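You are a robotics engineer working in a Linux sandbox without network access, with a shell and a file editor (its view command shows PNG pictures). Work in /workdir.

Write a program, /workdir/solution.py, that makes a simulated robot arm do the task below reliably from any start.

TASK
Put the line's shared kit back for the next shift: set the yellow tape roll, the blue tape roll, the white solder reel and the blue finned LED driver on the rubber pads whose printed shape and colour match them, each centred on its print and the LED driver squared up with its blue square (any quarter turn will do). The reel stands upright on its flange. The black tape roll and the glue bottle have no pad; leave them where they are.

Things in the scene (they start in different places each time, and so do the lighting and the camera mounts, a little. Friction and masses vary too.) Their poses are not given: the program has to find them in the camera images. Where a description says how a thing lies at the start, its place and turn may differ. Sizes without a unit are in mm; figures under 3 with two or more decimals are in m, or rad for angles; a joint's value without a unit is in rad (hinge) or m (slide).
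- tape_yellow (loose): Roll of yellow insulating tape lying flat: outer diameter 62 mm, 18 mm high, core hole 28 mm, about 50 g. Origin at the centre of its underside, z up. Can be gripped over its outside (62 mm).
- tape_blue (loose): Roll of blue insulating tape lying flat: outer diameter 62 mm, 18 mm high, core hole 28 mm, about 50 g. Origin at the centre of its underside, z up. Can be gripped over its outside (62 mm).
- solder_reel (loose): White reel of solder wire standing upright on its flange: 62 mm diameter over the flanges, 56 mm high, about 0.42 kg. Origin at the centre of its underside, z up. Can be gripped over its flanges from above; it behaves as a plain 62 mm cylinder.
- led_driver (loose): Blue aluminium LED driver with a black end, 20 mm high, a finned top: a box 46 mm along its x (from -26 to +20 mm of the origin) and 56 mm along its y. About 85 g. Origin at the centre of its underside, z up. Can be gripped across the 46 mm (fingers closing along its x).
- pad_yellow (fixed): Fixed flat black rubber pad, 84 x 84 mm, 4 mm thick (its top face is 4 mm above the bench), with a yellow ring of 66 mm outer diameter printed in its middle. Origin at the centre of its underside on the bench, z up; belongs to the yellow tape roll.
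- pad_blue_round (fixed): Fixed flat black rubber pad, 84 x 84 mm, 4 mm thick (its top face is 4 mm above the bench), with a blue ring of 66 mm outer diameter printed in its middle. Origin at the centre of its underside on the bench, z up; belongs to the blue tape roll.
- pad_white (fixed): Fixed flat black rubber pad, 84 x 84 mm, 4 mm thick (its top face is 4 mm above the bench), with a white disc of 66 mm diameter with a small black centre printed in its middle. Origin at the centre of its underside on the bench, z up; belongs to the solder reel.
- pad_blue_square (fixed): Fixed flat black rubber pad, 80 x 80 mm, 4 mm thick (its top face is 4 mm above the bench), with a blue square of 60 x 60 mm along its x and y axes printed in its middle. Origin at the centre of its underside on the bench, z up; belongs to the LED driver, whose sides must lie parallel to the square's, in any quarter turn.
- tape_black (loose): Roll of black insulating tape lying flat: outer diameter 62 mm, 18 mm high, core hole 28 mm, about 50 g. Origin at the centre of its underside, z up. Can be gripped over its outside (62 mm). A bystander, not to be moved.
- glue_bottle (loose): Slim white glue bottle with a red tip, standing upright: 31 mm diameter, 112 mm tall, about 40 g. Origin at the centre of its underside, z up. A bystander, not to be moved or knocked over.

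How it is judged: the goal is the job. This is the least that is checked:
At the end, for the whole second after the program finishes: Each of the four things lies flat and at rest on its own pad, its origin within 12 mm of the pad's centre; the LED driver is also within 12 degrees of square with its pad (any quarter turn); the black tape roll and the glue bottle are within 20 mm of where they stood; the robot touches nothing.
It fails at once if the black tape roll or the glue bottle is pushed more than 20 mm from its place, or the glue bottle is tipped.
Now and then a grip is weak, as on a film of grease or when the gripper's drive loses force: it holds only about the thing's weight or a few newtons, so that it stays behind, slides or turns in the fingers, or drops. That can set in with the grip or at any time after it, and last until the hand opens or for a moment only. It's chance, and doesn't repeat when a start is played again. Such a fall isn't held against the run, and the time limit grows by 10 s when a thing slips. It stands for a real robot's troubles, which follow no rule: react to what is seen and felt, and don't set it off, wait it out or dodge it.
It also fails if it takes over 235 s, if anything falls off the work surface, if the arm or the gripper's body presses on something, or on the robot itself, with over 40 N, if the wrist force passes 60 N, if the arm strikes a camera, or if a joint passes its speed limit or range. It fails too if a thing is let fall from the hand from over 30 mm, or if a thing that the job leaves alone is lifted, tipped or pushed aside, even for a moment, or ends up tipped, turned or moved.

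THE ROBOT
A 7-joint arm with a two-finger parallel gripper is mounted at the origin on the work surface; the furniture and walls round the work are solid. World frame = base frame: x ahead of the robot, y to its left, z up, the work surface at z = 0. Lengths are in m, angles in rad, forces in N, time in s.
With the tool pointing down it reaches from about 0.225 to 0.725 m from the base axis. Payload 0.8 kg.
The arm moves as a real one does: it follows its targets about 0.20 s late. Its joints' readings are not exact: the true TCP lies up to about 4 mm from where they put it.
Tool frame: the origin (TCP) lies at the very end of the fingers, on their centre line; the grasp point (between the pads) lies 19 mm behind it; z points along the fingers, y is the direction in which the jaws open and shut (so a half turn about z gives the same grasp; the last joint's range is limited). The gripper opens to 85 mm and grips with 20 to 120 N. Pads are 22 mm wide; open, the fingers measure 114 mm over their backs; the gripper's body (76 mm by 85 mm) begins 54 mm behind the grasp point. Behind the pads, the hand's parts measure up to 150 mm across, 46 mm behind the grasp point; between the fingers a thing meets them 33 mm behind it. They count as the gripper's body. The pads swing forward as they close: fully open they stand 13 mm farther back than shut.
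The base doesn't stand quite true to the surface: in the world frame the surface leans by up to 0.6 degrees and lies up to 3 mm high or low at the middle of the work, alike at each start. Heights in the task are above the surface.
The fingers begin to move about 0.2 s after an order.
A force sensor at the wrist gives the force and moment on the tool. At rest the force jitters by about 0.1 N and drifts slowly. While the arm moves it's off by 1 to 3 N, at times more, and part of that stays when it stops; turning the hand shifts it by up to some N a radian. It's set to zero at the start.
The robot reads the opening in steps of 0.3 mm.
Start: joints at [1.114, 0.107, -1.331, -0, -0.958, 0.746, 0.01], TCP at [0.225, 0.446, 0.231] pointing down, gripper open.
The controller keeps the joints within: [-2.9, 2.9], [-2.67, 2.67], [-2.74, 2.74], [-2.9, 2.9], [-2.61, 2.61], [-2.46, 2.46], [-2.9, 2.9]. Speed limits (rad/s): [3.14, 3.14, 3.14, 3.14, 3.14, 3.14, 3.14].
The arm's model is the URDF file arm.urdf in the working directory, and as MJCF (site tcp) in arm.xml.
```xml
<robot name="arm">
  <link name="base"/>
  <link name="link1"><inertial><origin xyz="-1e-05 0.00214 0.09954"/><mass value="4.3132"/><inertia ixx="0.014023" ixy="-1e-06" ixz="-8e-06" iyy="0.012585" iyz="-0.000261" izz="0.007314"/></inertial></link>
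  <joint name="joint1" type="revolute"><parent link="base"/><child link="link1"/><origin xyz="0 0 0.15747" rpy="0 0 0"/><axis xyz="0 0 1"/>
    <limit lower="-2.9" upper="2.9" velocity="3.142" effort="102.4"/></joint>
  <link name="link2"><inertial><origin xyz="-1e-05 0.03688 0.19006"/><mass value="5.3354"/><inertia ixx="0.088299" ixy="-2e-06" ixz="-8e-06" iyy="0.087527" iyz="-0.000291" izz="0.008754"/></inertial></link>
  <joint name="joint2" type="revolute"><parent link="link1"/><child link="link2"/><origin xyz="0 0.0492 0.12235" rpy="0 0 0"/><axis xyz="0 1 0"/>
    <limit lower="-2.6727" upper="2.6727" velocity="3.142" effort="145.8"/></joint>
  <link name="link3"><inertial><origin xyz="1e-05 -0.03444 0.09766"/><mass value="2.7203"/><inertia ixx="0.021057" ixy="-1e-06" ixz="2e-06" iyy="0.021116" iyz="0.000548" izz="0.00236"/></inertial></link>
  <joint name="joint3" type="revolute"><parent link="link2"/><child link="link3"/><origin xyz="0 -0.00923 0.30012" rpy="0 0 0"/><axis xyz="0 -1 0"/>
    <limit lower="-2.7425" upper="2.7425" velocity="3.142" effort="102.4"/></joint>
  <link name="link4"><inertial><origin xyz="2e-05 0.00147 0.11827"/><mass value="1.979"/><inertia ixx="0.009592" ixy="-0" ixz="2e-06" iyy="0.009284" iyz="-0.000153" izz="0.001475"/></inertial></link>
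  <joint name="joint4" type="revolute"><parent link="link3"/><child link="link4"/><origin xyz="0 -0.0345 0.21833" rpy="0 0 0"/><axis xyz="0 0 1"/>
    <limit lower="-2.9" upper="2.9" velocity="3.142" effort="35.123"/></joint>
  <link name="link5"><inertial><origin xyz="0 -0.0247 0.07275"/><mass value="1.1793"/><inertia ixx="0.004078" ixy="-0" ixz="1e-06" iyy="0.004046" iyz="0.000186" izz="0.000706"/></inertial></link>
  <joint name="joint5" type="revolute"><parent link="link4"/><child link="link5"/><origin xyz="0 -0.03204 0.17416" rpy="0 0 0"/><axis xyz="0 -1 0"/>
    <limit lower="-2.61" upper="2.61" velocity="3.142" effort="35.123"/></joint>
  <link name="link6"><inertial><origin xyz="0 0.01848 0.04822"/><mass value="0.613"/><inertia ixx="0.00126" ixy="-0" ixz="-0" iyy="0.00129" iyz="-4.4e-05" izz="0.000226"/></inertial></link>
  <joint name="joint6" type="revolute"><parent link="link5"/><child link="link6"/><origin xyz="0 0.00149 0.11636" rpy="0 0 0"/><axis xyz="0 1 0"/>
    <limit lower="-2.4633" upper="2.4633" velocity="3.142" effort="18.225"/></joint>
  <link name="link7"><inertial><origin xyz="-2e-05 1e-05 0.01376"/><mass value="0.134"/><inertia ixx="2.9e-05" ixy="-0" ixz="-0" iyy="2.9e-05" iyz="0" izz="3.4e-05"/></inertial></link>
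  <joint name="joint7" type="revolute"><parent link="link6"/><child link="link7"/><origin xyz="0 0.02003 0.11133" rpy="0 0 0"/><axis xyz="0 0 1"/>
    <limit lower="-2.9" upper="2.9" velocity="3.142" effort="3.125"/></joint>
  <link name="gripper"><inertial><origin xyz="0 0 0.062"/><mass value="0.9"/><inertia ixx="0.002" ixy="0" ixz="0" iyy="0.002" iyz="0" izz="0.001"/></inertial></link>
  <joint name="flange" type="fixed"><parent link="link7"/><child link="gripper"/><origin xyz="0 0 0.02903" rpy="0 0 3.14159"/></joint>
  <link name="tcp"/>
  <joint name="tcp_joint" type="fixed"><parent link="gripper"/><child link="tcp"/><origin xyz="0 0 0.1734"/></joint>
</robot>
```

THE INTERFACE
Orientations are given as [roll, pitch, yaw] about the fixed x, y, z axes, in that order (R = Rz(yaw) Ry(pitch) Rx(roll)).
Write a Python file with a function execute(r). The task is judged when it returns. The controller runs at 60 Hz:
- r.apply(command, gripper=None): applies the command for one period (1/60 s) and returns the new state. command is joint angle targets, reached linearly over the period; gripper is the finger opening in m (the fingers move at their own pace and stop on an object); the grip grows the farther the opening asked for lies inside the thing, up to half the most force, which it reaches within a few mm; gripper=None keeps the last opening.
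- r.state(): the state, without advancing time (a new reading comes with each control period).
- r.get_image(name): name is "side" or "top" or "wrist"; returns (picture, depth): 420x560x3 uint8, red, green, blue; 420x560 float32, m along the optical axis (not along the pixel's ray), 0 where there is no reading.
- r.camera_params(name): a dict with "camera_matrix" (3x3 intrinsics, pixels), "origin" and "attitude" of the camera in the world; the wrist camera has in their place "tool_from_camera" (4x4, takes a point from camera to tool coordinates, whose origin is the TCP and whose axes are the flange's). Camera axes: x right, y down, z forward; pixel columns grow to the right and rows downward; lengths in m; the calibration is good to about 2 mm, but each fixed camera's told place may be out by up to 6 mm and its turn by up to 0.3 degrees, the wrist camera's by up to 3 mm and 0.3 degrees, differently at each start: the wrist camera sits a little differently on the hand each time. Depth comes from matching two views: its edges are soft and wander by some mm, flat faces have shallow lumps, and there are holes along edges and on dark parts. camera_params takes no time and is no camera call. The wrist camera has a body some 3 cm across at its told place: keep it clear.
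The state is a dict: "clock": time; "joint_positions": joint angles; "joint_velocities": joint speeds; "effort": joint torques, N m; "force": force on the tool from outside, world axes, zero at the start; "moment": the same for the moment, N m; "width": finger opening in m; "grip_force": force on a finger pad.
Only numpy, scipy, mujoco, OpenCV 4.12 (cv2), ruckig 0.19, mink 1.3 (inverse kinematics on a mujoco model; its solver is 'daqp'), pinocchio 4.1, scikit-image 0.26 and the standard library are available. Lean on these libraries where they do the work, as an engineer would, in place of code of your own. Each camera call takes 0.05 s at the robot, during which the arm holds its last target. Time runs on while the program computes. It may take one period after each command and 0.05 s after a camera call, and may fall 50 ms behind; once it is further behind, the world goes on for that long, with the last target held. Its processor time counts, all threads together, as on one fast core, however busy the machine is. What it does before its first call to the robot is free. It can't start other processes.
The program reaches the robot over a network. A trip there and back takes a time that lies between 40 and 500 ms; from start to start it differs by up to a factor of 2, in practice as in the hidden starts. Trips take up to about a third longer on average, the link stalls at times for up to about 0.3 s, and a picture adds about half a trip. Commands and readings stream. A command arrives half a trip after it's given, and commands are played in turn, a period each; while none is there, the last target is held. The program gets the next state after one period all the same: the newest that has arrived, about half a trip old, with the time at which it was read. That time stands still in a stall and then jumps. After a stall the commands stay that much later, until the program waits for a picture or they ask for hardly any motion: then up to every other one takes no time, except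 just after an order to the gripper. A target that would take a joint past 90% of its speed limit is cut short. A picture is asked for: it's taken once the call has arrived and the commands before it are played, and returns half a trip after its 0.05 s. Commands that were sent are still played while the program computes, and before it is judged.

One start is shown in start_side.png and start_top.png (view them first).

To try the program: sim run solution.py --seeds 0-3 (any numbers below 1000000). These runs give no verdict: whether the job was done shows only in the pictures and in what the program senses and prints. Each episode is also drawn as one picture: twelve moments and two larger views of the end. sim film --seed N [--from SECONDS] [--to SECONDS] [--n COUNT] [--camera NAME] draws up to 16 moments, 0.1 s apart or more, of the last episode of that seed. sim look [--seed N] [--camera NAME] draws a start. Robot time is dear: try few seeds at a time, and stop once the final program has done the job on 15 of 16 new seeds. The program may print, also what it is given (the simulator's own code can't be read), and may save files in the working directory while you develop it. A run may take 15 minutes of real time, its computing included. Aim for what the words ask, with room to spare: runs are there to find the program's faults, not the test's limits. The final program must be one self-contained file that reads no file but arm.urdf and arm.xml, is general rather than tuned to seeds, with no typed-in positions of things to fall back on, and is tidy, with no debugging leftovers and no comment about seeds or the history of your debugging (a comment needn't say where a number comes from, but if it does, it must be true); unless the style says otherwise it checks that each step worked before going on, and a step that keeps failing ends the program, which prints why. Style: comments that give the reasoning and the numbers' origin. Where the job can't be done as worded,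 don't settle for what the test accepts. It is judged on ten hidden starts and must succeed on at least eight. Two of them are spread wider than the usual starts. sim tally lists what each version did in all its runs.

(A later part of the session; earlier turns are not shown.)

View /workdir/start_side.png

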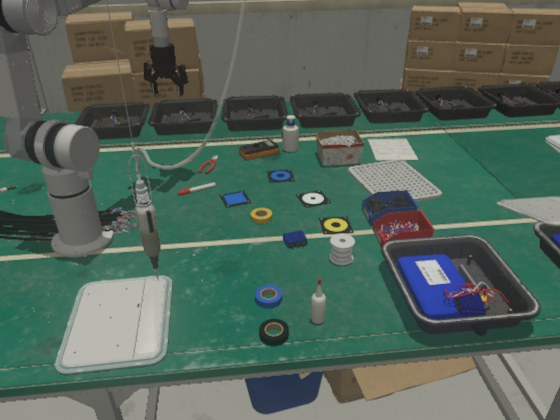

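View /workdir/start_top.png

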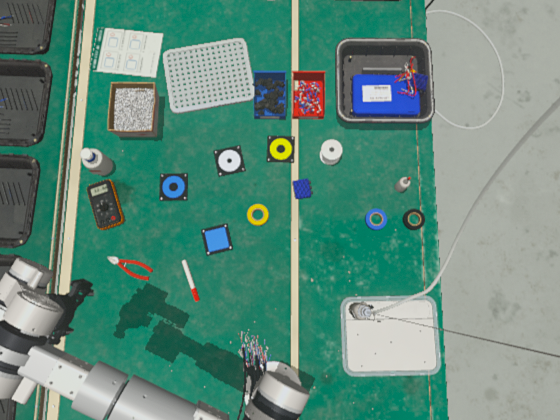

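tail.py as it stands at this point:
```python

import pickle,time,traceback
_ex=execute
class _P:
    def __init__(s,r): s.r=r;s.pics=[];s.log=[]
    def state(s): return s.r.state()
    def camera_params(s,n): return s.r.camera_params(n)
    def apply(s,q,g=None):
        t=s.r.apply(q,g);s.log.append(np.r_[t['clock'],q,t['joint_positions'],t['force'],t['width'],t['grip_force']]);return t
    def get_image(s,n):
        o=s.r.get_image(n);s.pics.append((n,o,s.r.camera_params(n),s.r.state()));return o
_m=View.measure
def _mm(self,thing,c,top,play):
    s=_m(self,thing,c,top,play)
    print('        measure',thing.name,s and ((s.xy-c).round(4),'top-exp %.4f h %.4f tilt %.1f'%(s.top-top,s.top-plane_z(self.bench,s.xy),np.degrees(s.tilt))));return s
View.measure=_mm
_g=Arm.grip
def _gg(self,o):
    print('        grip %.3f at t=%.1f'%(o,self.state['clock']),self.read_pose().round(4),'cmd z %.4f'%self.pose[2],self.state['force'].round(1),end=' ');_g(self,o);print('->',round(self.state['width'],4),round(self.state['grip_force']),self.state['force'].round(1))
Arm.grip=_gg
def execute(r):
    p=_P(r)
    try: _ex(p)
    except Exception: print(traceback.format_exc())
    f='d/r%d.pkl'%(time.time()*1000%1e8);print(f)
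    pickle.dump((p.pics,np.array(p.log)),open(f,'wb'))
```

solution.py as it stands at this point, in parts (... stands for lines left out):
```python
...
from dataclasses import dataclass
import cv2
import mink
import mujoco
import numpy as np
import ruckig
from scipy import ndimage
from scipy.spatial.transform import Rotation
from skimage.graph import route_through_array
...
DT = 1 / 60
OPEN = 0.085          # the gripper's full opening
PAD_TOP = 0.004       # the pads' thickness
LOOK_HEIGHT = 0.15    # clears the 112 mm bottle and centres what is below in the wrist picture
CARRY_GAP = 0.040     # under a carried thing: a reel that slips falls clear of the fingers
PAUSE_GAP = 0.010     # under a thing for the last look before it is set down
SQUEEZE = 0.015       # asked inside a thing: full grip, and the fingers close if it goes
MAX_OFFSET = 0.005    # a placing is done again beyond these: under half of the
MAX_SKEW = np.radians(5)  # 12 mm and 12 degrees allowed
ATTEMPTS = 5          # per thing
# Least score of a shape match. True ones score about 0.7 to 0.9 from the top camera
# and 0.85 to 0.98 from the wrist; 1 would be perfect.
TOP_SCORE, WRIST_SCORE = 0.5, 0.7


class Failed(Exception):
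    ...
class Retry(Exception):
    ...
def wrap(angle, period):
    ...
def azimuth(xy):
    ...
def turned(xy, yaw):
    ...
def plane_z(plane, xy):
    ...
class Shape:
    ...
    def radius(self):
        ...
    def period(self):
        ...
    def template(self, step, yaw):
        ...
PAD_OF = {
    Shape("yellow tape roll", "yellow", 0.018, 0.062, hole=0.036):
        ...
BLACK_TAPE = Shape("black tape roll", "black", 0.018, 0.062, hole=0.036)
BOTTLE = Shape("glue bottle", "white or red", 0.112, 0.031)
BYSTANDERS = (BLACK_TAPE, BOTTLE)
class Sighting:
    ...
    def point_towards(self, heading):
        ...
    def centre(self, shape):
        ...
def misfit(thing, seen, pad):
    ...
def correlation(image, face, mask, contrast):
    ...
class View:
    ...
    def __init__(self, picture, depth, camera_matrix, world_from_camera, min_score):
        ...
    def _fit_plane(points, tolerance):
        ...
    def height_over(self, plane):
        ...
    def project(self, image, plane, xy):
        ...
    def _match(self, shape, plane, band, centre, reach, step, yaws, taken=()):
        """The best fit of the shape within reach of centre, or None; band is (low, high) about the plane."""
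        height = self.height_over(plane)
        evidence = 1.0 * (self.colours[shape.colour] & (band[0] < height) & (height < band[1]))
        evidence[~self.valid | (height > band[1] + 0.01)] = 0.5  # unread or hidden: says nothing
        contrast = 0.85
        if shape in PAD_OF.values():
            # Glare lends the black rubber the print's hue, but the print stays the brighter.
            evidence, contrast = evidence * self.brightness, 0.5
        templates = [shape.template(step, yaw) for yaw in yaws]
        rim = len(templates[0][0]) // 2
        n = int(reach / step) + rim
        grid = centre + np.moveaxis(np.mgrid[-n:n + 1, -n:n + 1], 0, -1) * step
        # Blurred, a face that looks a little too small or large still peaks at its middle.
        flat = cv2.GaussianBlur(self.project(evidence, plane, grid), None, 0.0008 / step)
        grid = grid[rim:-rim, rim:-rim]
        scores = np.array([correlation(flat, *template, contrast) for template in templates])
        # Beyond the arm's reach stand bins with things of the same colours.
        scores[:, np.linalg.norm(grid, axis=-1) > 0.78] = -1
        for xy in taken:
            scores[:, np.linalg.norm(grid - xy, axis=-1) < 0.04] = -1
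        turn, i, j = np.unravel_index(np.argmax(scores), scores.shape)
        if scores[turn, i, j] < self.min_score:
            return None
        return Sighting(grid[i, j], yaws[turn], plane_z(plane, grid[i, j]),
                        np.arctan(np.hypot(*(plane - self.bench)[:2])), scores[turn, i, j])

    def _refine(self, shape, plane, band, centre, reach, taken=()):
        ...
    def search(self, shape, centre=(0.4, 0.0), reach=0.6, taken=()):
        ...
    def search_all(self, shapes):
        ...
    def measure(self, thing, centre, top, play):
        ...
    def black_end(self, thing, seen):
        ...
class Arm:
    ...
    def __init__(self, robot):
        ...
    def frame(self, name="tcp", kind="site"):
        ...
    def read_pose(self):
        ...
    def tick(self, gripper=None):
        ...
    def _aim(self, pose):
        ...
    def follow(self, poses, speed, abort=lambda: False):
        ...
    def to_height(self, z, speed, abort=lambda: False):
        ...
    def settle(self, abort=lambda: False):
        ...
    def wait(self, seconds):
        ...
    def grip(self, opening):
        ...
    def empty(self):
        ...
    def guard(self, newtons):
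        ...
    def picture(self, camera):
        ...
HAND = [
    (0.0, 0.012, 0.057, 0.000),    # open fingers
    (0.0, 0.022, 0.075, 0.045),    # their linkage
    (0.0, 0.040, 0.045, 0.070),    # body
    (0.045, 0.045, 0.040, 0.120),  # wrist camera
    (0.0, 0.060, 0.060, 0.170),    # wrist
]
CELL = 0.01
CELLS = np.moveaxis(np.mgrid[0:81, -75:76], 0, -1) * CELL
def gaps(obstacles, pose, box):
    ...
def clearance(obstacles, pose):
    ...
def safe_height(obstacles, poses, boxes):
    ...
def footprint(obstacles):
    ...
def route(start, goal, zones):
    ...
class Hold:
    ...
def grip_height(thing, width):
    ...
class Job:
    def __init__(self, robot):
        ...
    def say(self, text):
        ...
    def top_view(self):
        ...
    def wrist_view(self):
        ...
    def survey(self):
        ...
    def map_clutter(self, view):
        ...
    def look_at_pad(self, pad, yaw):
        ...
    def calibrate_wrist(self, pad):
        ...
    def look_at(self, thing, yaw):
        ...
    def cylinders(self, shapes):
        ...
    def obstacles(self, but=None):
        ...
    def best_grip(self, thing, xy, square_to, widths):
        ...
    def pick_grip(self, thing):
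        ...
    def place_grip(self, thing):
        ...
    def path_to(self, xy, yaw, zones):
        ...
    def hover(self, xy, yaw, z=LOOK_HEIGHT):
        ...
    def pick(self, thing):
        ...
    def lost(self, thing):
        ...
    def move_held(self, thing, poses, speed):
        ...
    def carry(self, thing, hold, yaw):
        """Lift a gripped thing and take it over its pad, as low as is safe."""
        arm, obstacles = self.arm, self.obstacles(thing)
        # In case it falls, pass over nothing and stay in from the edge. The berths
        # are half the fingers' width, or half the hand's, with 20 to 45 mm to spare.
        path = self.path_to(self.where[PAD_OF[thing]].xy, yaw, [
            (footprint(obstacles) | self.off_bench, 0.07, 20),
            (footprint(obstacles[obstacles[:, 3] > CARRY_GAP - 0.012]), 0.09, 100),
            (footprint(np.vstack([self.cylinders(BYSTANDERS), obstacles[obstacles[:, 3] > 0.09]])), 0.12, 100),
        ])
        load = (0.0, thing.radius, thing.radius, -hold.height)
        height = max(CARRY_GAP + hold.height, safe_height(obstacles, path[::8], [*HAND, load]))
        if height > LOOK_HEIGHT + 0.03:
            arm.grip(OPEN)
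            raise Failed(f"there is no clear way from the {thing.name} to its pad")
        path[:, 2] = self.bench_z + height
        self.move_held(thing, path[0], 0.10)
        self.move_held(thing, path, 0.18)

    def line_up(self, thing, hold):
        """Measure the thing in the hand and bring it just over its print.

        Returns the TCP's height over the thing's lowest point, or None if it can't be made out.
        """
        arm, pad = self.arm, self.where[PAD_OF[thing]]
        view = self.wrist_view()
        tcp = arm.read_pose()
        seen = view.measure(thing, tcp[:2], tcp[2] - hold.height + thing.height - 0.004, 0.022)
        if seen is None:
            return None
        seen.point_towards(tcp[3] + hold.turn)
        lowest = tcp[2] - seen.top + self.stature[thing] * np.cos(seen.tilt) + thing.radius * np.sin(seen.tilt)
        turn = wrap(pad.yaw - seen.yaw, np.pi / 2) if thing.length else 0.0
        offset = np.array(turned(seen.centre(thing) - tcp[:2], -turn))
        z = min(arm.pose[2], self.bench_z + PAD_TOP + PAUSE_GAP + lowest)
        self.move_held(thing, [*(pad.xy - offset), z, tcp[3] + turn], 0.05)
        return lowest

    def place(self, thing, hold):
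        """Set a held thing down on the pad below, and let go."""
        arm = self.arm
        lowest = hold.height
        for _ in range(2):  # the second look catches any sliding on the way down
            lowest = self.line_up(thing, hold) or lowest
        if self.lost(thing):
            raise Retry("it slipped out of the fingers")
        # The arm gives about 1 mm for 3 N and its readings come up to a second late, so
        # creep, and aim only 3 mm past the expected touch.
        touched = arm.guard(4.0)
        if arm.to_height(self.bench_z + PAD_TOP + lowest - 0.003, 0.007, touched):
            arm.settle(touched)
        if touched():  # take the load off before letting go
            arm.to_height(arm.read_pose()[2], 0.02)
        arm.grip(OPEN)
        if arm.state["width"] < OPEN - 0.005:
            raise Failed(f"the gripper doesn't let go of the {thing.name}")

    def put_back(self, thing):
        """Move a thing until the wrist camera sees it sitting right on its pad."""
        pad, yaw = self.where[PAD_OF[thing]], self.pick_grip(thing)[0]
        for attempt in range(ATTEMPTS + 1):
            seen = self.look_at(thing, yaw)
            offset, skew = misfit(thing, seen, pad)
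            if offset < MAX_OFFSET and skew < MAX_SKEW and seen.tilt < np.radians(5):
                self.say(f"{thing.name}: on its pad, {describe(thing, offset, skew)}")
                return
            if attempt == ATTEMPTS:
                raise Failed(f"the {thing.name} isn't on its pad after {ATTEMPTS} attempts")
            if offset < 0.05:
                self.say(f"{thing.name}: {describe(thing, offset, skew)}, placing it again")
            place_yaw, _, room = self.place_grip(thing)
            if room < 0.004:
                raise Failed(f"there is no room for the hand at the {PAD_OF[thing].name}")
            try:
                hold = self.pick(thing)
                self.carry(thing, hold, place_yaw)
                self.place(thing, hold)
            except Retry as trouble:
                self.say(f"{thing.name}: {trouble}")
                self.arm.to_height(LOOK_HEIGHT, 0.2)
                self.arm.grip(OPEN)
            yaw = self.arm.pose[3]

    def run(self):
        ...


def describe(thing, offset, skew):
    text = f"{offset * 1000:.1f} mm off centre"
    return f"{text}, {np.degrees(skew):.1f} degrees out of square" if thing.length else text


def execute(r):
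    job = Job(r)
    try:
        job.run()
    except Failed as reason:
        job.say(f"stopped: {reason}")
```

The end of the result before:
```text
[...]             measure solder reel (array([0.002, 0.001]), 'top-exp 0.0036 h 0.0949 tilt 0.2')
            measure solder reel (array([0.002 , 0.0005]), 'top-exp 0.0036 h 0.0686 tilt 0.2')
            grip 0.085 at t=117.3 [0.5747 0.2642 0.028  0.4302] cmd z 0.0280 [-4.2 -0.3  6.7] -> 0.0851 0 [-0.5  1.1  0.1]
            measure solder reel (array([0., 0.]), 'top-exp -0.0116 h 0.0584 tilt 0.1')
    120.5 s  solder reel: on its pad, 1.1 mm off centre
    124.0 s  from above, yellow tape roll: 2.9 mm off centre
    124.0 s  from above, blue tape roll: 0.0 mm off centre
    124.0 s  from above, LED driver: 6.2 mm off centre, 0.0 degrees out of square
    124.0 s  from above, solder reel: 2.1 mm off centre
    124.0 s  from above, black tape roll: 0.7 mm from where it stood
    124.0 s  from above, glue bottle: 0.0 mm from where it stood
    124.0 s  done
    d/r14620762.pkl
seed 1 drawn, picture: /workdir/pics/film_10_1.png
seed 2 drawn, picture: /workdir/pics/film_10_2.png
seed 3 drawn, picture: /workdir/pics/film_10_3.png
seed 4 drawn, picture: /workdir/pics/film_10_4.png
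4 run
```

```bash
cd /workdir; cat > t4.py <<'E'
import pickle,numpy as np,cv2
exec(open('solution.py').read().replace("        if scores[turn, i, j] < self.min_score:","        print(scores[turn,i,j],plane-self.bench);DBG.append(flat)\n        if scores[turn, i, j] < self.min_score:"))
DBG=[]
class R:
    def state(s): return {'joint_positions':np.zeros(7)}
a=Arm(R());D=list(PAD_OF)[2];ims=[];fl=[]
for f,t0,t1 in [('d/r14620762.pkl',70,86),('d/r14590706.pkl',68,80)]:
    for n,(im,d),p,st in pickle.load(open(f,'rb'))[0]:
        if t0<st['clock']<t1:
            a.state=st;v=View(im,d,p['camera_matrix'],a.frame()@p['tool_from_camera'],0);tcp=a.read_pose()
            s=v.measure(D,tcp[:2],tcp[2]+.014,.022);print(s)
            c=cv2.applyColorMap((np.clip((v.points[...,2]-tcp[2])/.03,0,1)*255).astype('u1'),cv2.COLORMAP_TURBO);c[~v.valid]=0
            ims.append(np.vstack([im[150:,100:400,::-1],c[150:,100:400],cv2.cvtColor(cv2.resize((DBG[-1]*255).astype('u1'),(300,300)),cv2.COLOR_GRAY2BGR)]))
cv2.imwrite('m.png',np.hstack(ims))
E
python3 t4.py
```

View /workdir/m.png

View /workdir/pics/film_10_4.png

```text
0.66411954 [-0.00404862  0.00376715  0.05908061]
0.6425036 [-0.00404862  0.00376715  0.05908061]
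Sighting(xy=array([0.67299289, 0.11354658]), yaw=np.float64(1.5009831567151235), top=np.float64(0.058193238065591464), tilt=np.float64(0.005530108253430009), score=np.float32(0.6425036))
0.67392963 [-0.0099746  -0.00181016  0.06343027]
0.66097623 [-0.0099746  -0.00181016  0.06343027]
Sighting(xy=array([0.67295674, 0.11352955]), yaw=np.float64(1.5009831567151235), top=np.float64(0.05786322420048093), tilt=np.float64(0.010137178894033417), score=np.float32(0.66097623))
0.66503006 [0.00014411 0.00306182 0.05888336]
0.65782976 [0.00014411 0.00306182 0.05888336]
Sighting(xy=array([0.53316285, 0.19857551]), yaw=np.float64(1.8587756533739612), top=np.float64(0.06418167710804189), tilt=np.float64(0.003065199425810082), score=np.float32(0.65782976))
0.66896975 [-0.00205365  0.00324381  0.06002696]
0.6601738 [-0.00205365  0.00324381  0.06002696]
Sighting(xy=array([0.53316317, 0.19851419]), yaw=np.float64(1.8500490071139895), top=np.float64(0.06424941153533303), tilt=np.float64(0.003839222574066048), score=np.float32(0.6601738))
```

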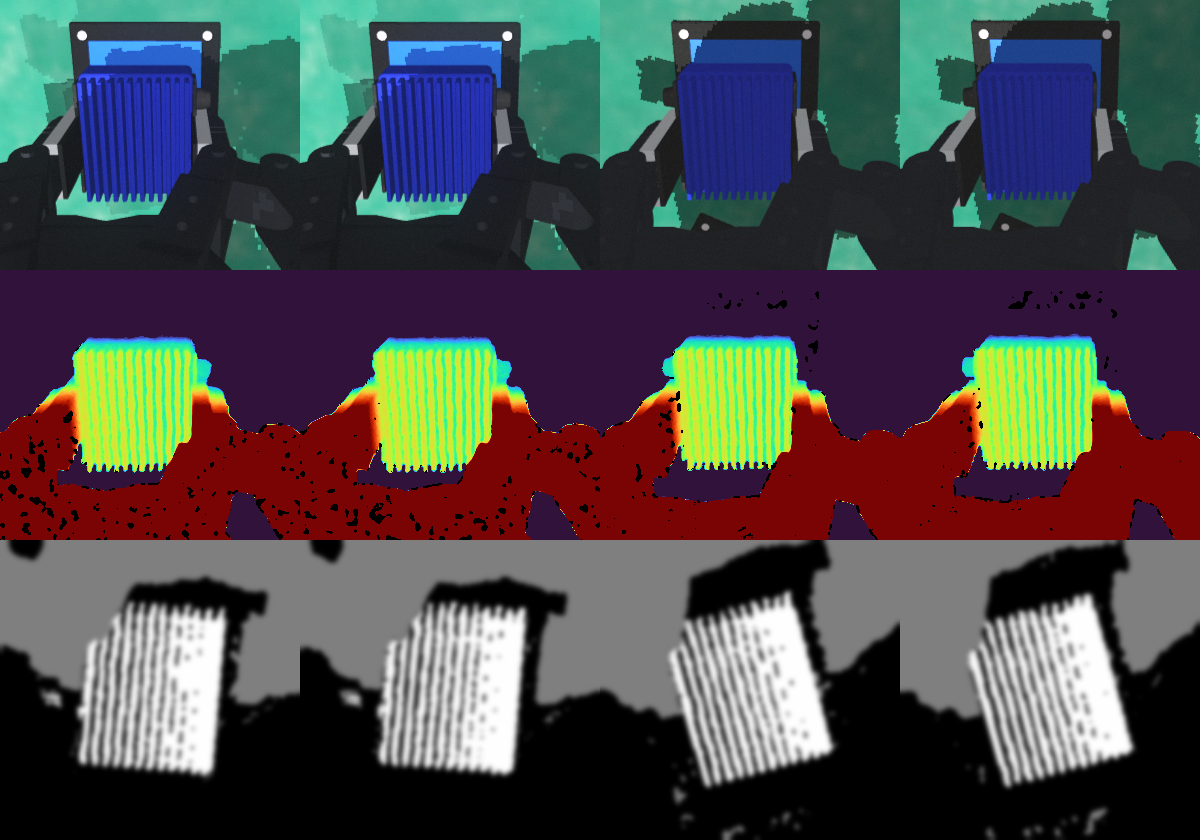

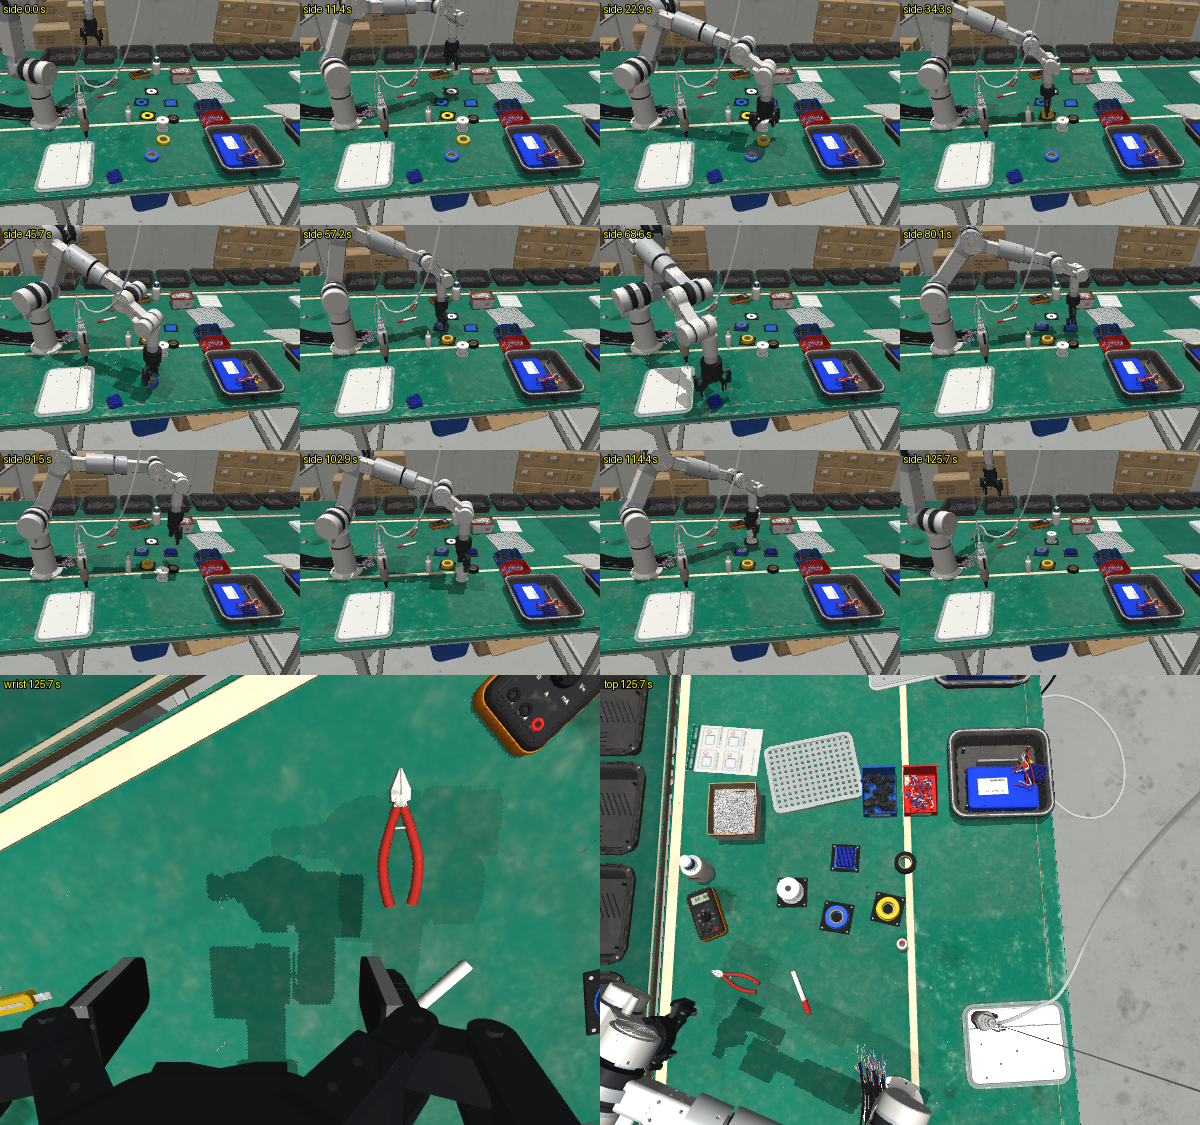

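```bash
cd /workdir; python3 - <<'E'
s=open('solution.py').read()
def rp(a,b):
    global s
    assert s.count(a)==1,a
    s=s.replace(a,b)
rp('''        # Blurred, a face that looks a little too small or large still peaks at its middle.
        flat = cv2.GaussianBlur(self.project(evidence, plane, grid), None, 0.0008 / step)
''','''        flat = self.project(evidence, plane, grid)
        if shape.length:  # bridge the grooves between the driver's fins
            flat = cv2.morphologyEx(flat, cv2.MORPH_CLOSE, np.ones([2 * int(0.002 / step) + 1] * 2))
        # Blurred, a face that looks a little too small or large still peaks at its middle.
        flat = cv2.GaussianBlur(flat, None, 0.0008 / step)
''')
rp('''        z = min(arm.pose[2], self.bench_z + PAD_TOP + PAUSE_GAP + lowest)
        self.move_held(thing, [*(pad.xy - offset), z, tcp[3] + turn], 0.05)
''','''        z = min(arm.pose[2], self.bench_z + PAD_TOP + PAUSE_GAP + lowest)
        # Slowly: were it to drop now, the fingers would shut and come down on top of it
        # for up to a second before the readings say so.
        self.move_held(thing, [*(pad.xy - offset), z, tcp[3] + turn], 0.012)
''')
rp('''        self.move_held(thing, path, 0.18)
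''','''        self.move_held(thing, path, 0.18)
        self.move_held(thing, [*path[-1, :2], self.bench_z + CARRY_GAP + hold.height, yaw], 0.08)
''')
rp("aim only 3 mm past","aim only 2 mm past")
rp("lowest - 0.003, 0.007","lowest - 0.002, 0.006")
rp("seen.tilt < np.radians(5)","seen.tilt < MAX_TILT")
rp("ATTEMPTS = 5 ","MAX_TILT = np.radians(6)  # a level face reads up to 2.5 degrees\nATTEMPTS = 5 ")
open('solution.py','w').write(s)
s=open('tail.py').read()
s=s.replace("def execute(r):","""_pk=Job.pick
def _pp(self,t):
    print('        room pick',np.round(self.pick_grip(t),3),'place',np.round(self.place_grip(t),3));return _pk(self,t)
Job.pick=_pp
def execute(r):""").replace("Arm.grip=_gg","").replace("tilt %.1f'%(s.top-top,s.top-plane_z(self.bench,s.xy),np.degrees(s.tilt))","tilt %.1f sc %.2f'%(s.top-top,s.top-plane_z(self.bench,s.xy),np.degrees(s.tilt),s.score)")
open('tail.py','w').write(s)
E
python3 t4.py | grep Sight; cat solution.py tail.py > dev.py; sim run dev.py --seeds 5-8
```

```text
Sighting(xy=array([0.67249289, 0.11354658]), yaw=np.float64(1.4835298641951802), top=np.float64(0.058195322954788575), tilt=np.float64(0.005530108253430009), score=np.float32(0.8429485))
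Sighting(xy=array([0.67245674, 0.11352955]), yaw=np.float64(1.4922565104551517), top=np.float64(0.05786850689986784), tilt=np.float64(0.010137178894033417), score=np.float32(0.86808103))
Sighting(xy=array([0.53266285, 0.19857551]), yaw=np.float64(1.841322360854018), top=np.float64(0.0641817101022619), tilt=np.float64(0.003065199425810082), score=np.float32(0.8515712))
Sighting(xy=array([0.53316317, 0.19901419]), yaw=np.float64(1.8500490071139895), top=np.float64(0.06424954898746071), tilt=np.float64(0.003839222574066048), score=np.float32(0.87051874))
seed 5: ran (174.87 s, 4.62 s of it while the program computed)
  peaks (forces smoothed over 0.04 s; joint_speed as a share of its limit): {'wrist_N': 16.03, 'joint_speed': 0.53}
  printed:
     20.1 s  found the four things, their pads and the two bystanders
            measure yellow tape roll (array([-0.0005,  0.0005]), 'top-exp -0.0159 h 0.0161 tilt 0.1 sc 0.94')
            room pick [-0.57   0.062  0.038] place [0.511 0.062 0.085]
            measure yellow tape roll (array([0.0015, 0.0005]), 'top-exp 0.0033 h 0.0559 tilt 0.4 sc 0.92')
            measure yellow tape roll (array([0.0015, 0.0005]), 'top-exp 0.0033 h 0.0304 tilt 0.4 sc 0.93')
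            measure yellow tape roll (array([0., 0.]), 'top-exp -0.0119 h 0.0201 tilt 0.1 sc 0.95')
     46.5 s  yellow tape roll: on its pad, 1.1 mm off centre
            measure blue tape roll (array([-0.0005,  0.001 ]), 'top-exp -0.0158 h 0.0161 tilt 0.1 sc 0.92')
            room pick [-0.751  0.062  0.061] place [0.378 0.062 0.038]
            measure blue tape roll (array([0.0015, 0.0005]), 'top-exp 0.0033 h 0.0552 tilt 0.2 sc 0.89')
            measure blue tape roll (array([0.0015, 0.0005]), 'top-exp 0.0033 h 0.0304 tilt 0.2 sc 0.90')
            measure blue tape roll (array([0., 0.]), 'top-exp -0.0118 h 0.0202 tilt 0.1 sc 0.91')
     72.3 s  blue tape roll: on its pad, 1.7 mm off centre
            measure LED driver (array([-0.0015,  0.001 ]), 'top-exp -0.0182 h 0.0158 tilt 0.8 sc 0.95')
            room pick [-0.323  0.046  0.066] place [0.192 0.046 0.108]
            measure LED driver (array([ 0.001 , -0.0005]), 'top-exp 0.0029 h 0.0590 tilt 0.1 sc 0.85')
            measure LED driver (array([0.001, 0.   ]), 'top-exp 0.0028 h 0.0299 tilt 0.3 sc 0.86')
            measure LED driver (array([ 0.    , -0.0005]), 'top-exp -0.0094 h 0.0245 tilt 9.5 sc 0.94')
     95.6 s  LED driver: 2.6 mm off centre, 0.5 degrees out of square, placing it again
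            room pick [0.183 0.046 0.106] place [0.192 0.046 0.108]
            measure LED driver (array([ 0.001, -0.001]), 'top-exp 0.0039 h 0.0600 tilt 10.8 sc 0.82')
            measure LED driver (array([ 0.001 , -0.0015]), 'top-exp 0.0037 h 0.0361 tilt 10.5 sc 0.84')
            measure LED driver (array([ 0.    , -0.0005]), 'top-exp -0.0093 h 0.0247 tilt 9.6 sc 0.94')
    115.4 s  LED driver: 1.0 mm off centre, 0.5 degrees out of square, placing it again
            room pick [0.183 0.046 0.108] place [0.192 0.046 0.108]
            measure LED driver (array([ 0.001 , -0.0015]), 'top-exp 0.0044 h 0.0604 tilt 11.1 sc 0.82')
            measure LED driver (array([ 0.001, -0.002]), 'top-exp 0.0043 h 0.0364 tilt 11.0 sc 0.82')
            measure LED driver (array([0.0005, 0.    ]), 'top-exp -0.0093 h 0.0247 tilt 8.9 sc 0.94')
    134.8 s  LED driver: 0.6 mm off centre, 0.5 degrees out of square, placing it again
            room pick [0.183 0.046 0.107] place [0.192 0.046 0.108]
            measure LED driver (array([ 0.001, -0.002]), 'top-exp 0.0046 h 0.0606 tilt 11.3 sc 0.79')
            measure LED driver (array([ 0.0005, -0.0015]), 'top-exp 0.0045 h 0.0366 tilt 11.4 sc 0.81')
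            measure LED driver (array([0.    , 0.0005]), 'top-exp -0.0095 h 0.0245 tilt 9.3 sc 0.95')
    153.9 s  LED driver: 0.5 mm off centre, 0.5 degrees out of square, placing it again
            room pick [0.183 0.046 0.108] place [0.192 0.046 0.108]
            measure LED driver (array([ 0.001 , -0.0015]), 'top-exp 0.0047 h 0.0608 tilt 11.1 sc 0.82')
            measure LED driver (array([ 0.001, -0.001]), 'top-exp 0.0048 h 0.0365 tilt 11.3 sc 0.83')
            measure LED driver (array([ 0.    , -0.0005]), 'top-exp -0.0096 h 0.0243 tilt 8.2 sc 0.95')
    173.1 s  stopped: the LED driver isn't on its pad after 5 attempts
    d/r14869266.pkl
seed 6: ran (128.46 s, 2.23 s of it while the program computed)
  peaks (forces smoothed over 0.04 s; joint_speed as a share of its limit): {'wrist_N': 13.53, 'joint_speed': 0.53}
  printed:
     20.6 s  found the four things, their pads and the two bystanders
            measure yellow tape roll (array([0.   , 0.001]), 'top-exp -0.0159 h 0.0160 tilt 0.1 sc 0.94')
            room pick [-0.88   0.062  0.037] place [0.577 0.062 0.059]
            measure yellow tape roll (array([0.001, 0.   ]), 'top-exp 0.0030 h 0.0561 tilt 0.3 sc 0.92')
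            measure yellow tape roll (array([0.001, 0.   ]), 'top-exp 0.0029 h 0.0303 tilt 0.2 sc 0.92')
            measure yellow tape roll (array([0., 0.]), 'top-exp -0.0119 h 0.0201 tilt 0.1 sc 0.93')
     46.5 s  yellow tape roll: on its pad, 1.0 mm off centre
            measure blue tape roll (array([-0.001 ,  0.0005]), 'top-exp -0.0159 h 0.0161 tilt 0.0 sc 0.92')
            room pick [-0.194  0.062  0.048] place [0.037 0.062 0.043]
            measure blue tape roll (array([ 0.0015, -0.0005]), 'top-exp 0.0030 h 0.0573 tilt 0.2 sc 0.90')
            measure blue tape roll (array([ 0.0015, -0.0005]), 'top-exp 0.0030 h 0.0303 tilt 0.2 sc 0.91')
            measure blue tape roll (array([-0.0005,  0.    ]), 'top-exp -0.0119 h 0.0201 tilt 0.1 sc 0.92')
     69.5 s  blue tape roll: on its pad, 1.1 mm off centre
            measure LED driver (array([-0.001 ,  0.0015]), 'top-exp -0.0183 h 0.0157 tilt 0.4 sc 0.95')
            room pick [-0.934  0.046  0.05 ] place [0.157 0.046 0.07 ]
            measure LED driver (array([ 0.    , -0.0005]), 'top-exp 0.0028 h 0.0590 tilt 0.3 sc 0.88')
            measure LED driver (array([ 0.   , -0.001]), 'top-exp 0.0027 h 0.0300 tilt 0.3 sc 0.88')
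            measure LED driver (array([-0.0015,  0.    ]), 'top-exp -0.0152 h 0.0188 tilt 2.8 sc 0.96')
     96.1 s  LED driver: on its pad, 0.9 mm off centre, 1.0 degrees out of square
            measure solder reel (array([-0.001,  0.001]), 'top-exp -0.0158 h 0.0542 tilt 0.0 sc 0.95')
            room pick [-0.715  0.062  0.078] place [0.242 0.062 0.114]
            measure solder reel (array([ 0.0005, -0.0005]), 'top-exp -0.0012 h 0.0894 tilt 0.7 sc 0.89')
            measure solder reel (array([0.0005, 0.    ]), 'top-exp -0.0012 h 0.0686 tilt 0.8 sc 0.89')
            measure solder reel (array([0., 0.]), 'top-exp -0.0119 h 0.0581 tilt 0.1 sc 0.94')
    122.4 s  solder reel: on its pad, 0.9 mm off centre
    126.7 s  from above, yellow tape roll: 1.1 mm off centre
    126.7 s  from above, blue tape roll: 3.0 mm off centre
    126.7 s  from above, LED driver: 3.0 mm off centre, 5.5 degrees out of square
    126.7 s  from above, solder reel: 0.7 mm off centre
    126.7 s  from above, black tape roll: 0.5 mm from where it stood
    126.7 s  from above, glue bottle: 1.4 mm from where it stood
    126.7 s  done
    d/r14823205.pkl
seed 7: ran (118.83 s, 2.45 s of it while the program computed)
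  peaks (forces smoothed over 0.04 s; joint_speed as a share of its limit): {'wrist_N': 12.1, 'joint_speed': 0.53}
  printed:
     17.6 s  found the four things, their pads and the two bystanders
            measure yellow tape roll (array([-0.001 ,  0.0005]), 'top-exp -0.0158 h 0.0162 tilt 0.0 sc 0.95')
            room pick [-0.531  0.062  0.052] place [0.755 0.062 0.036]
            measure yellow tape roll (array([0.001, 0.001]), 'top-exp 0.0034 h 0.0559 tilt 0.4 sc 0.91')
            measure yellow tape roll (array([0.001, 0.001]), 'top-exp 0.0034 h 0.0306 tilt 0.4 sc 0.91')
            measure yellow tape roll (array([0., 0.]), 'top-exp -0.0119 h 0.0201 tilt 0.1 sc 0.95')
     39.6 s  yellow tape roll: on its pad, 1.4 mm off centre
            measure blue tape roll (array([-0.001 ,  0.0005]), 'top-exp -0.0158 h 0.0161 tilt 0.1 sc 0.93')
            room pick [-0.084  0.062  0.073] place [0.22  0.062 0.144]
            measure blue tape roll (array([0.0015, 0.    ]), 'top-exp 0.0036 h 0.0575 tilt 0.2 sc 0.89')
            measure blue tape roll (array([0.0015, 0.    ]), 'top-exp 0.0036 h 0.0305 tilt 0.2 sc 0.89')
            measure blue tape roll (array([-0.0005,  0.    ]), 'top-exp -0.0118 h 0.0202 tilt 0.1 sc 0.91')
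     59.9 s  blue tape roll: on its pad, 1.1 mm off centre
            measure LED driver (array([-0.001 ,  0.0015]), 'top-exp -0.0183 h 0.0157 tilt 0.6 sc 0.94')
            room pick [-0.881  0.046  0.063] place [0.017 0.046 0.036]
     68.8 s  LED driver: it slipped out of the fingers
            measure LED driver (array([-0.001 ,  0.0015]), 'top-exp -0.0182 h 0.0158 tilt 0.5 sc 0.95')
            room pick [-0.881  0.046  0.066] place [0.017 0.046 0.036]
            measure LED driver (array([0., 0.]), 'top-exp 0.0030 h 0.0584 tilt 0.7 sc 0.86')
            measure LED driver (array([ 0.0005, -0.0005]), 'top-exp 0.0030 h 0.0304 tilt 0.5 sc 0.87')
            measure LED driver (array([-0.001,  0.   ]), 'top-exp -0.0147 h 0.0193 tilt 1.4 sc 0.95')
     90.8 s  LED driver: on its pad, 1.0 mm off centre, 1.0 degrees out of square
            measure solder reel (array([-0.001,  0.001]), 'top-exp -0.0156 h 0.0544 tilt 0.1 sc 0.95')
            room pick [-0.589  0.062  0.058] place [0.026 0.062 0.106]
            measure solder reel (array([0.002, 0.   ]), 'top-exp 0.0036 h 0.0954 tilt 0.2 sc 0.84')
            measure solder reel (array([0.002, 0.   ]), 'top-exp 0.0036 h 0.0686 tilt 0.2 sc 0.83')
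            measure solder reel (array([-0.0005, -0.0005]), 'top-exp -0.0117 h 0.0583 tilt 0.1 sc 0.95')
    113.5 s  solder reel: on its pad, 1.8 mm off centre
    117.2 s  from above, yellow tape roll: 1.8 mm off centre
    117.2 s  from above, blue tape roll: 1.0 mm off centre
    117.2 s  from above, LED driver: 1.6 mm off centre, 0.5 degrees out of square
    117.2 s  from above, solder reel: 1.6 mm off centre
    117.2 s  from above, black tape roll: 0.0 mm from where it stood
    117.2 s  from above, glue bottle: 0.5 mm from where it stood
    117.2 s  done
    d/r14822710.pkl
seed 8: ran (82.21 s, 1.43 s of it while the program computed)
  peaks (forces smoothed over 0.04 s; joint_speed as a share of its limit): {'wrist_N': 8.48, 'joint_speed': 0.53}
  printed:
     20.1 s  found the four things, their pads and the two bystanders
            measure yellow tape roll (array([-0.001,  0.   ]), 'top-exp -0.0158 h 0.0162 tilt 0.1 sc 0.94')
            room pick [0.084 0.062 0.049] place [0.376 0.062 0.17 ]
            measure yellow tape roll (array([0.0015, 0.001 ]), 'top-exp 0.0044 h 0.0579 tilt 0.2 sc 0.90')
            measure yellow tape roll (array([0.0015, 0.001 ]), 'top-exp 0.0044 h 0.0302 tilt 0.1 sc 0.90')
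            measure yellow tape roll (array([0., 0.]), 'top-exp -0.0118 h 0.0201 tilt 0.1 sc 0.94')
     40.9 s  yellow tape roll: on its pad, 2.1 mm off centre
            measure blue tape roll (array([-0.0005,  0.001 ]), 'top-exp -0.0158 h 0.0162 tilt 0.2 sc 0.91')
            room pick [-0.645  0.062  0.127] place [0.099 0.062 0.117]
            measure blue tape roll (array([0.001, 0.   ]), 'top-exp 0.0036 h 0.0562 tilt 0.4 sc 0.89')
            measure blue tape roll (array([0.001, 0.   ]), 'top-exp 0.0036 h 0.0304 tilt 0.3 sc 0.90')
            measure blue tape roll (array([-0.0005,  0.    ]), 'top-exp -0.0118 h 0.0202 tilt 0.1 sc 0.92')
     70.3 s  blue tape roll: on its pad, 1.4 mm off centre
            measure LED driver (array([0.0005, 0.0015]), 'top-exp -0.0177 h 0.0163 tilt 1.1 sc 0.95')
            room pick [-1.571  0.056  0.037] place [-0.061  0.046  0.075]
     80.5 s  stopped: there is no clear way from the LED driver to its pad
    d/r14785079.pkl
seed 5 drawn, picture: /workdir/pics/film_14_5.png
seed 6 drawn, picture: /workdir/pics/film_14_6.png
seed 7 drawn, picture: /workdir/pics/film_14_7.png
seed 8 drawn, picture: /workdir/pics/film_14_8.png
4 run
```

```bash
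cd /workdir; cat > t5.py <<'E'
import pickle,numpy as np,cv2
from solution import *
np.set_printoptions(suppress=True,precision=3,linewidth=180)
p5,log=pickle.load(open('d/r14869266.pkl','rb'));p8,_=pickle.load(open('d/r14785079.pkl','rb'))
ims=[p[1][0] for p in p5 if 85<p[3]['clock']<97][-2:]+[p5[-1][1][0],p5[0][1][0],p8[0][1][0],p8[-1][1][0]]
cv2.imwrite('m.png',np.vstack([np.hstack(ims[:3]),np.hstack(ims[3:6])])[...,::-1])
class R:
    def state(s): return p8[0][3]
    def apply(s,q,g=None): return p8[0][3]
    def get_image(s,n): return p8[0][1]
    def camera_params(s,n): return p8[0][2]
j=Job(R())
try: j.survey()
except Exception as e: print(repr(e))
for k,v in j.where.items(): print(k.name,v.xy)
c=j.clutter;print(c[c[:,3]>.1])
a=j.arm
for l in log[(log[:,0]>88)&(log[:,0]<94.5)][::8]:
    a.state={'joint_positions':l[8:15]};print(l[0].round(2),a.read_pose()*1000,l[15:])
E
python3 t5.py
```

View /workdir/m.png

```text
Failed("the arm doesn't reach its target")
glue bottle [ 0.45 -0.19]
white disc pad [0.528 0.344]
blue square pad [0.408 0.174]
blue ring pad [0.668 0.068]
yellow ring pad [0.528 0.21 ]
solder reel [ 0.624 -0.193]
LED driver [ 0.426 -0.28 ]
blue tape roll [ 0.56  -0.419]
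yellow tape roll [0.5   0.043]
black tape roll [ 0.469 -0.09 ]
[[ 0.2   -0.26   0.005  0.113]
 [ 0.2   -0.25   0.005  0.147]
 [ 0.2   -0.24   0.005  0.138]
 [ 0.2   -0.23   0.005  0.185]
 [ 0.2   -0.22   0.005  0.168]
 [ 0.2   -0.21   0.005  0.154]
 [ 0.21  -0.26   0.005  0.101]
 [ 0.21  -0.24   0.005  0.176]
 [ 0.21  -0.23   0.005  0.223]
 [ 0.21  -0.22   0.005  0.265]
 [ 0.21  -0.21   0.005  0.258]
 [ 0.21  -0.2    0.005  0.214]
 [ 0.22  -0.23   0.005  0.261]
 [ 0.22  -0.22   0.005  0.308]
 [ 0.22  -0.21   0.005  0.283]
 [ 0.22  -0.2    0.005  0.22 ]
 [ 0.23  -0.23   0.005  0.289]
 [ 0.23  -0.22   0.005  0.312]
 [ 0.23  -0.21   0.005  0.279]
 [ 0.23  -0.2    0.005  0.218]
 [ 0.24  -0.24   0.005  0.227]
 [ 0.24  -0.23   0.005  0.25 ]
 [ 0.24  -0.22   0.005  0.276]
 [ 0.24  -0.21   0.005  0.245]
 [ 0.24  -0.2    0.005  0.211]
 [ 0.63   0.5    0.005  0.123]
 [ 0.63   0.51   0.005  0.127]
 [ 0.63   0.52   0.005  0.128]
 [ 0.63   0.53   0.005  0.13 ]
 [ 0.63   0.54   0.005  0.118]
 [ 0.64   0.5    0.005  0.125]
 [ 0.64   0.51   0.005  0.128]
 [ 0.64   0.52   0.005  0.129]
 [ 0.64   0.53   0.005  0.127]
 [ 0.64   0.54   0.005  0.112]
 [ 0.65   0.5    0.005  0.121]
 [ 0.65   0.51   0.005  0.127]
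 [ 0.65   0.52   0.005  0.127]
 [ 0.65   0.53   0.005  0.125]
 [ 0.65   0.54   0.005  0.103]
 [ 0.66   0.51   0.005  0.118]
 [ 0.66   0.52   0.005  0.119]]
88.01 [396.828 255.962  30.691 183.872] [ 0.962 -0.862 -0.654  0.045 65.307]
88.16 [396.805 255.802  28.905 182.77 ] [ 1.123 -0.302 -1.012  0.045 65.307]
88.25 [396.791 255.713  27.816 182.113] [ 0.759 -0.488 -0.72   0.045 65.307]
88.42 [396.772 255.534  25.834 180.958] [ 1.029  0.262 -0.212  0.045 65.309]
88.55 [396.809 255.327  24.252 180.119] [ 1.184 -0.421 -0.636  0.045 65.309]
88.69 [396.741 255.178  22.79  179.258] [ 1.15  -0.144 -0.824  0.045 65.31 ]
88.83 [396.811 255.119  21.356 178.358] [ 1.02  -0.165 -0.675  0.045 65.31 ]
88.95 [396.727 254.956  19.953 177.536] [ 1.454  0.022 -0.839  0.045 65.311]
89.08 [396.726 254.842  18.489 176.646] [ 1.448 -0.163 -0.715  0.045 65.311]
89.23 [396.693 254.686  16.603 175.528] [ 1.417 -0.045 -0.326  0.045 65.312]
90.19 [396.593 254.495  14.931 174.514] [ 1.199 -0.232 -0.6    0.045 65.313]
90.32 [396.596 254.499  14.93  174.519] [ 1.138 -0.1   -0.631  0.045 65.313]
90.47 [396.591 254.496  14.926 174.526] [ 1.216 -0.094 -0.631  0.045 65.312]
90.58 [396.589 254.493  14.927 174.52 ] [ 1.203 -0.221 -0.666  0.045 65.312]
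90.72 [396.585 254.49   14.915 174.509] [ 1.259 -0.068 -0.609  0.045 65.312]
90.88 [396.384 253.994  14.584 173.88 ] [ 1.15  -0.1   -0.435  0.045 65.311]
90.99 [396.543 253.989  14.449 174.061] [ 1.22   0.123 -0.648  0.045 65.311]
91.12 [396.705 254.066  14.189 174.319] [ 0.97  -0.183 -0.632  0.045 65.311]
91.28 [397.055 254.272  14.114 174.72 ] [ 0.346 -0.892  3.328  0.045 65.823]
91.39 [397.332 254.467  14.085 174.932] [-0.497 -1.322  6.926  0.045 66.284]
91.52 [397.731 254.748  14.061 175.026] [-0.798 -1.556  9.474  0.045 66.585]
91.52 [397.731 254.748  14.061 175.026] [-0.798 -1.556  9.474  0.045 66.585]
91.79 [398.447 255.242  14.023 175.193] [-1.688 -2.208 14.139  0.045 67.138]
91.92 [398.727 255.446  14.01  175.285] [-1.854 -2.177 15.524  0.045 67.303]
92.07 [398.817 255.503  14.009 175.295] [-2.028 -2.356 15.549  0.045 67.328]
92.18 [398.809 255.498  14.008 175.208] [-1.487 -1.973 14.9    0.045 67.324]
92.34 [398.787 255.483  14.05  174.695] [ 1.19  -0.072  8.196  0.045 66.429]
92.47 [398.613 255.259  13.871 174.802] [2.615 0.439 0.798 0.046 6.177]
92.61 [395.545 253.293  12.315 174.656] [ 1.378 -0.314  1.182  0.066  0.   ]
92.71 [395.843 253.465  12.745 174.642] [ 0.852 -0.1    0.41   0.08   0.   ]
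92.88 [396.414 253.86   13.375 174.691] [ 1.09  -0.1    0.347  0.085  0.   ]
93.01 [396.247 253.754  13.469 174.665] [ 0.834 -0.048 -0.409  0.085  0.   ]
93.13 [396.593 253.986  13.895 174.673] [ 1.145 -0.08   0.123  0.085  0.   ]
93.24 [396.587 254.039  13.981 174.54 ] [ 0.875 -0.139 -0.105  0.085  0.   ]
93.37 [396.598 254.117  14.052 174.488] [ 1.024 -0.262 -0.123  0.085  0.   ]
93.53 [396.602 254.125  14.099 174.489] [ 1.13  -0.083 -0.179  0.085  0.   ]
93.68 [396.251 253.904  15.204 174.465] [ 1.03  -0.318 -0.397  0.085  0.   ]
93.8 [395.666 253.534  21.185 174.431] [1.718 0.367 0.278 0.085 0.   ]
93.94 [396.263 253.948  38.254 174.474] [ 1.051 -1.215  0.443  0.085  0.   ]
94.08 [397.533 254.796  60.324 174.539] [ 2.102 -0.53   0.011  0.085  0.   ]
94.2 [396.707 254.274  81.394 174.516] [ 1.429 -1.275 -1.566  0.085  0.   ]
94.33 [397.377 254.693 107.097 174.545] [1.221 0.135 0.416 0.085 0.   ]
94.47 [397.722 254.903 129.521 174.549] [ 2.799 -1.039 -0.081  0.085  0.   ]
```

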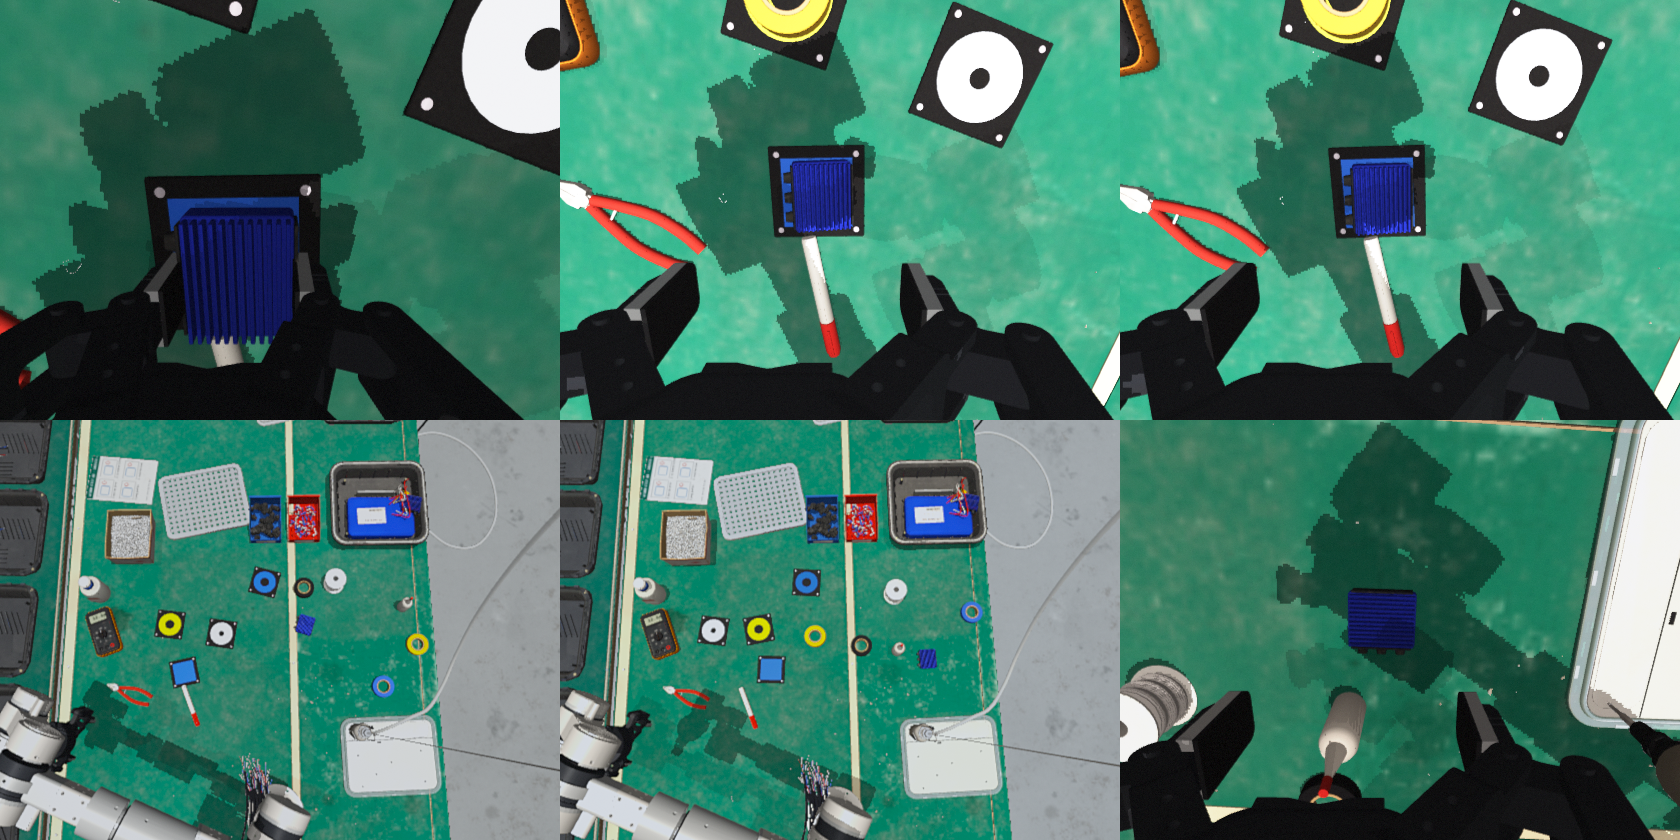

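```bash
cd /workdir; cat solution.py > probe.py; cat >> probe.py <<'E'

def execute(r):
    j=Job(r);a=j.arm
    c=np.array([.3966,.2545]);j.hover(c,0.17);v=j.wrist_view()
    pad=v.search(PAD_OF[list(PAD_OF)[2]],c,.04);print('pad',pad)
    m=v.valid&(v.height>.007)&(v.height<.02)&(np.linalg.norm(v.points[...,:2]-[.3,.24],axis=-1)<.1)
    P=v.points[m];k=P[:,0]>P[:,0].max()-.005;print('pen end',P[k].mean(0),'x range',P[:,0].min(),P[:,0].max(),'h',np.percentile(v.height[m],95))
    a.grip(0.0)
    for y in (.2545,.285,.225):
        a.follow([.41,y,.03,0.],.15);a.to_height(j.bench_z+.008,.04);a.settle();a.wait(.3)
        f0=a.state['force'].copy();hit=lambda:np.linalg.norm(a.state['force']-f0)>3
        a.follow([.345,y,a.pose[2],0.],.008,hit);print(y,a.read_pose().round(4),(a.state['force']-f0).round(1))
        a.follow([.41,y,.03,0.],.1)
E
sim run probe.py --seeds 5
```

```text
seed 5: ran (32.03 s, 0.18 s of it while the program computed)
  peaks (forces smoothed over 0.04 s; joint_speed as a share of its limit): {'wrist_N': 17.24, 'joint_speed': 0.15}
  printed:
    pad Sighting(xy=array([0.4006, 0.2555]), yaw=np.float64(0.19198621771937627), top=np.float64(0.00572023099212603), tilt=np.float64(0.0), score=np.float32(0.9625779))
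    pen end [0.35864881 0.25215836 0.0120679 ] x range 0.22069797837701527 0.3611733284580685 h 0.012835672
    0.2545 [ 3.826e-01  2.546e-01  1.020e-02 -3.000e-04] [ 3.5 -1.  -1.1]
    0.285 [4.102e-01 2.851e-01 1.360e-02 3.000e-04] [ 2.8 -0.8  0.9]
    0.225 [0.3499 0.225  0.0097 0.    ] [-0.   0.3 -0.4]
seed 5 drawn, picture: /workdir/pics/film_15_5.png
1 run
```

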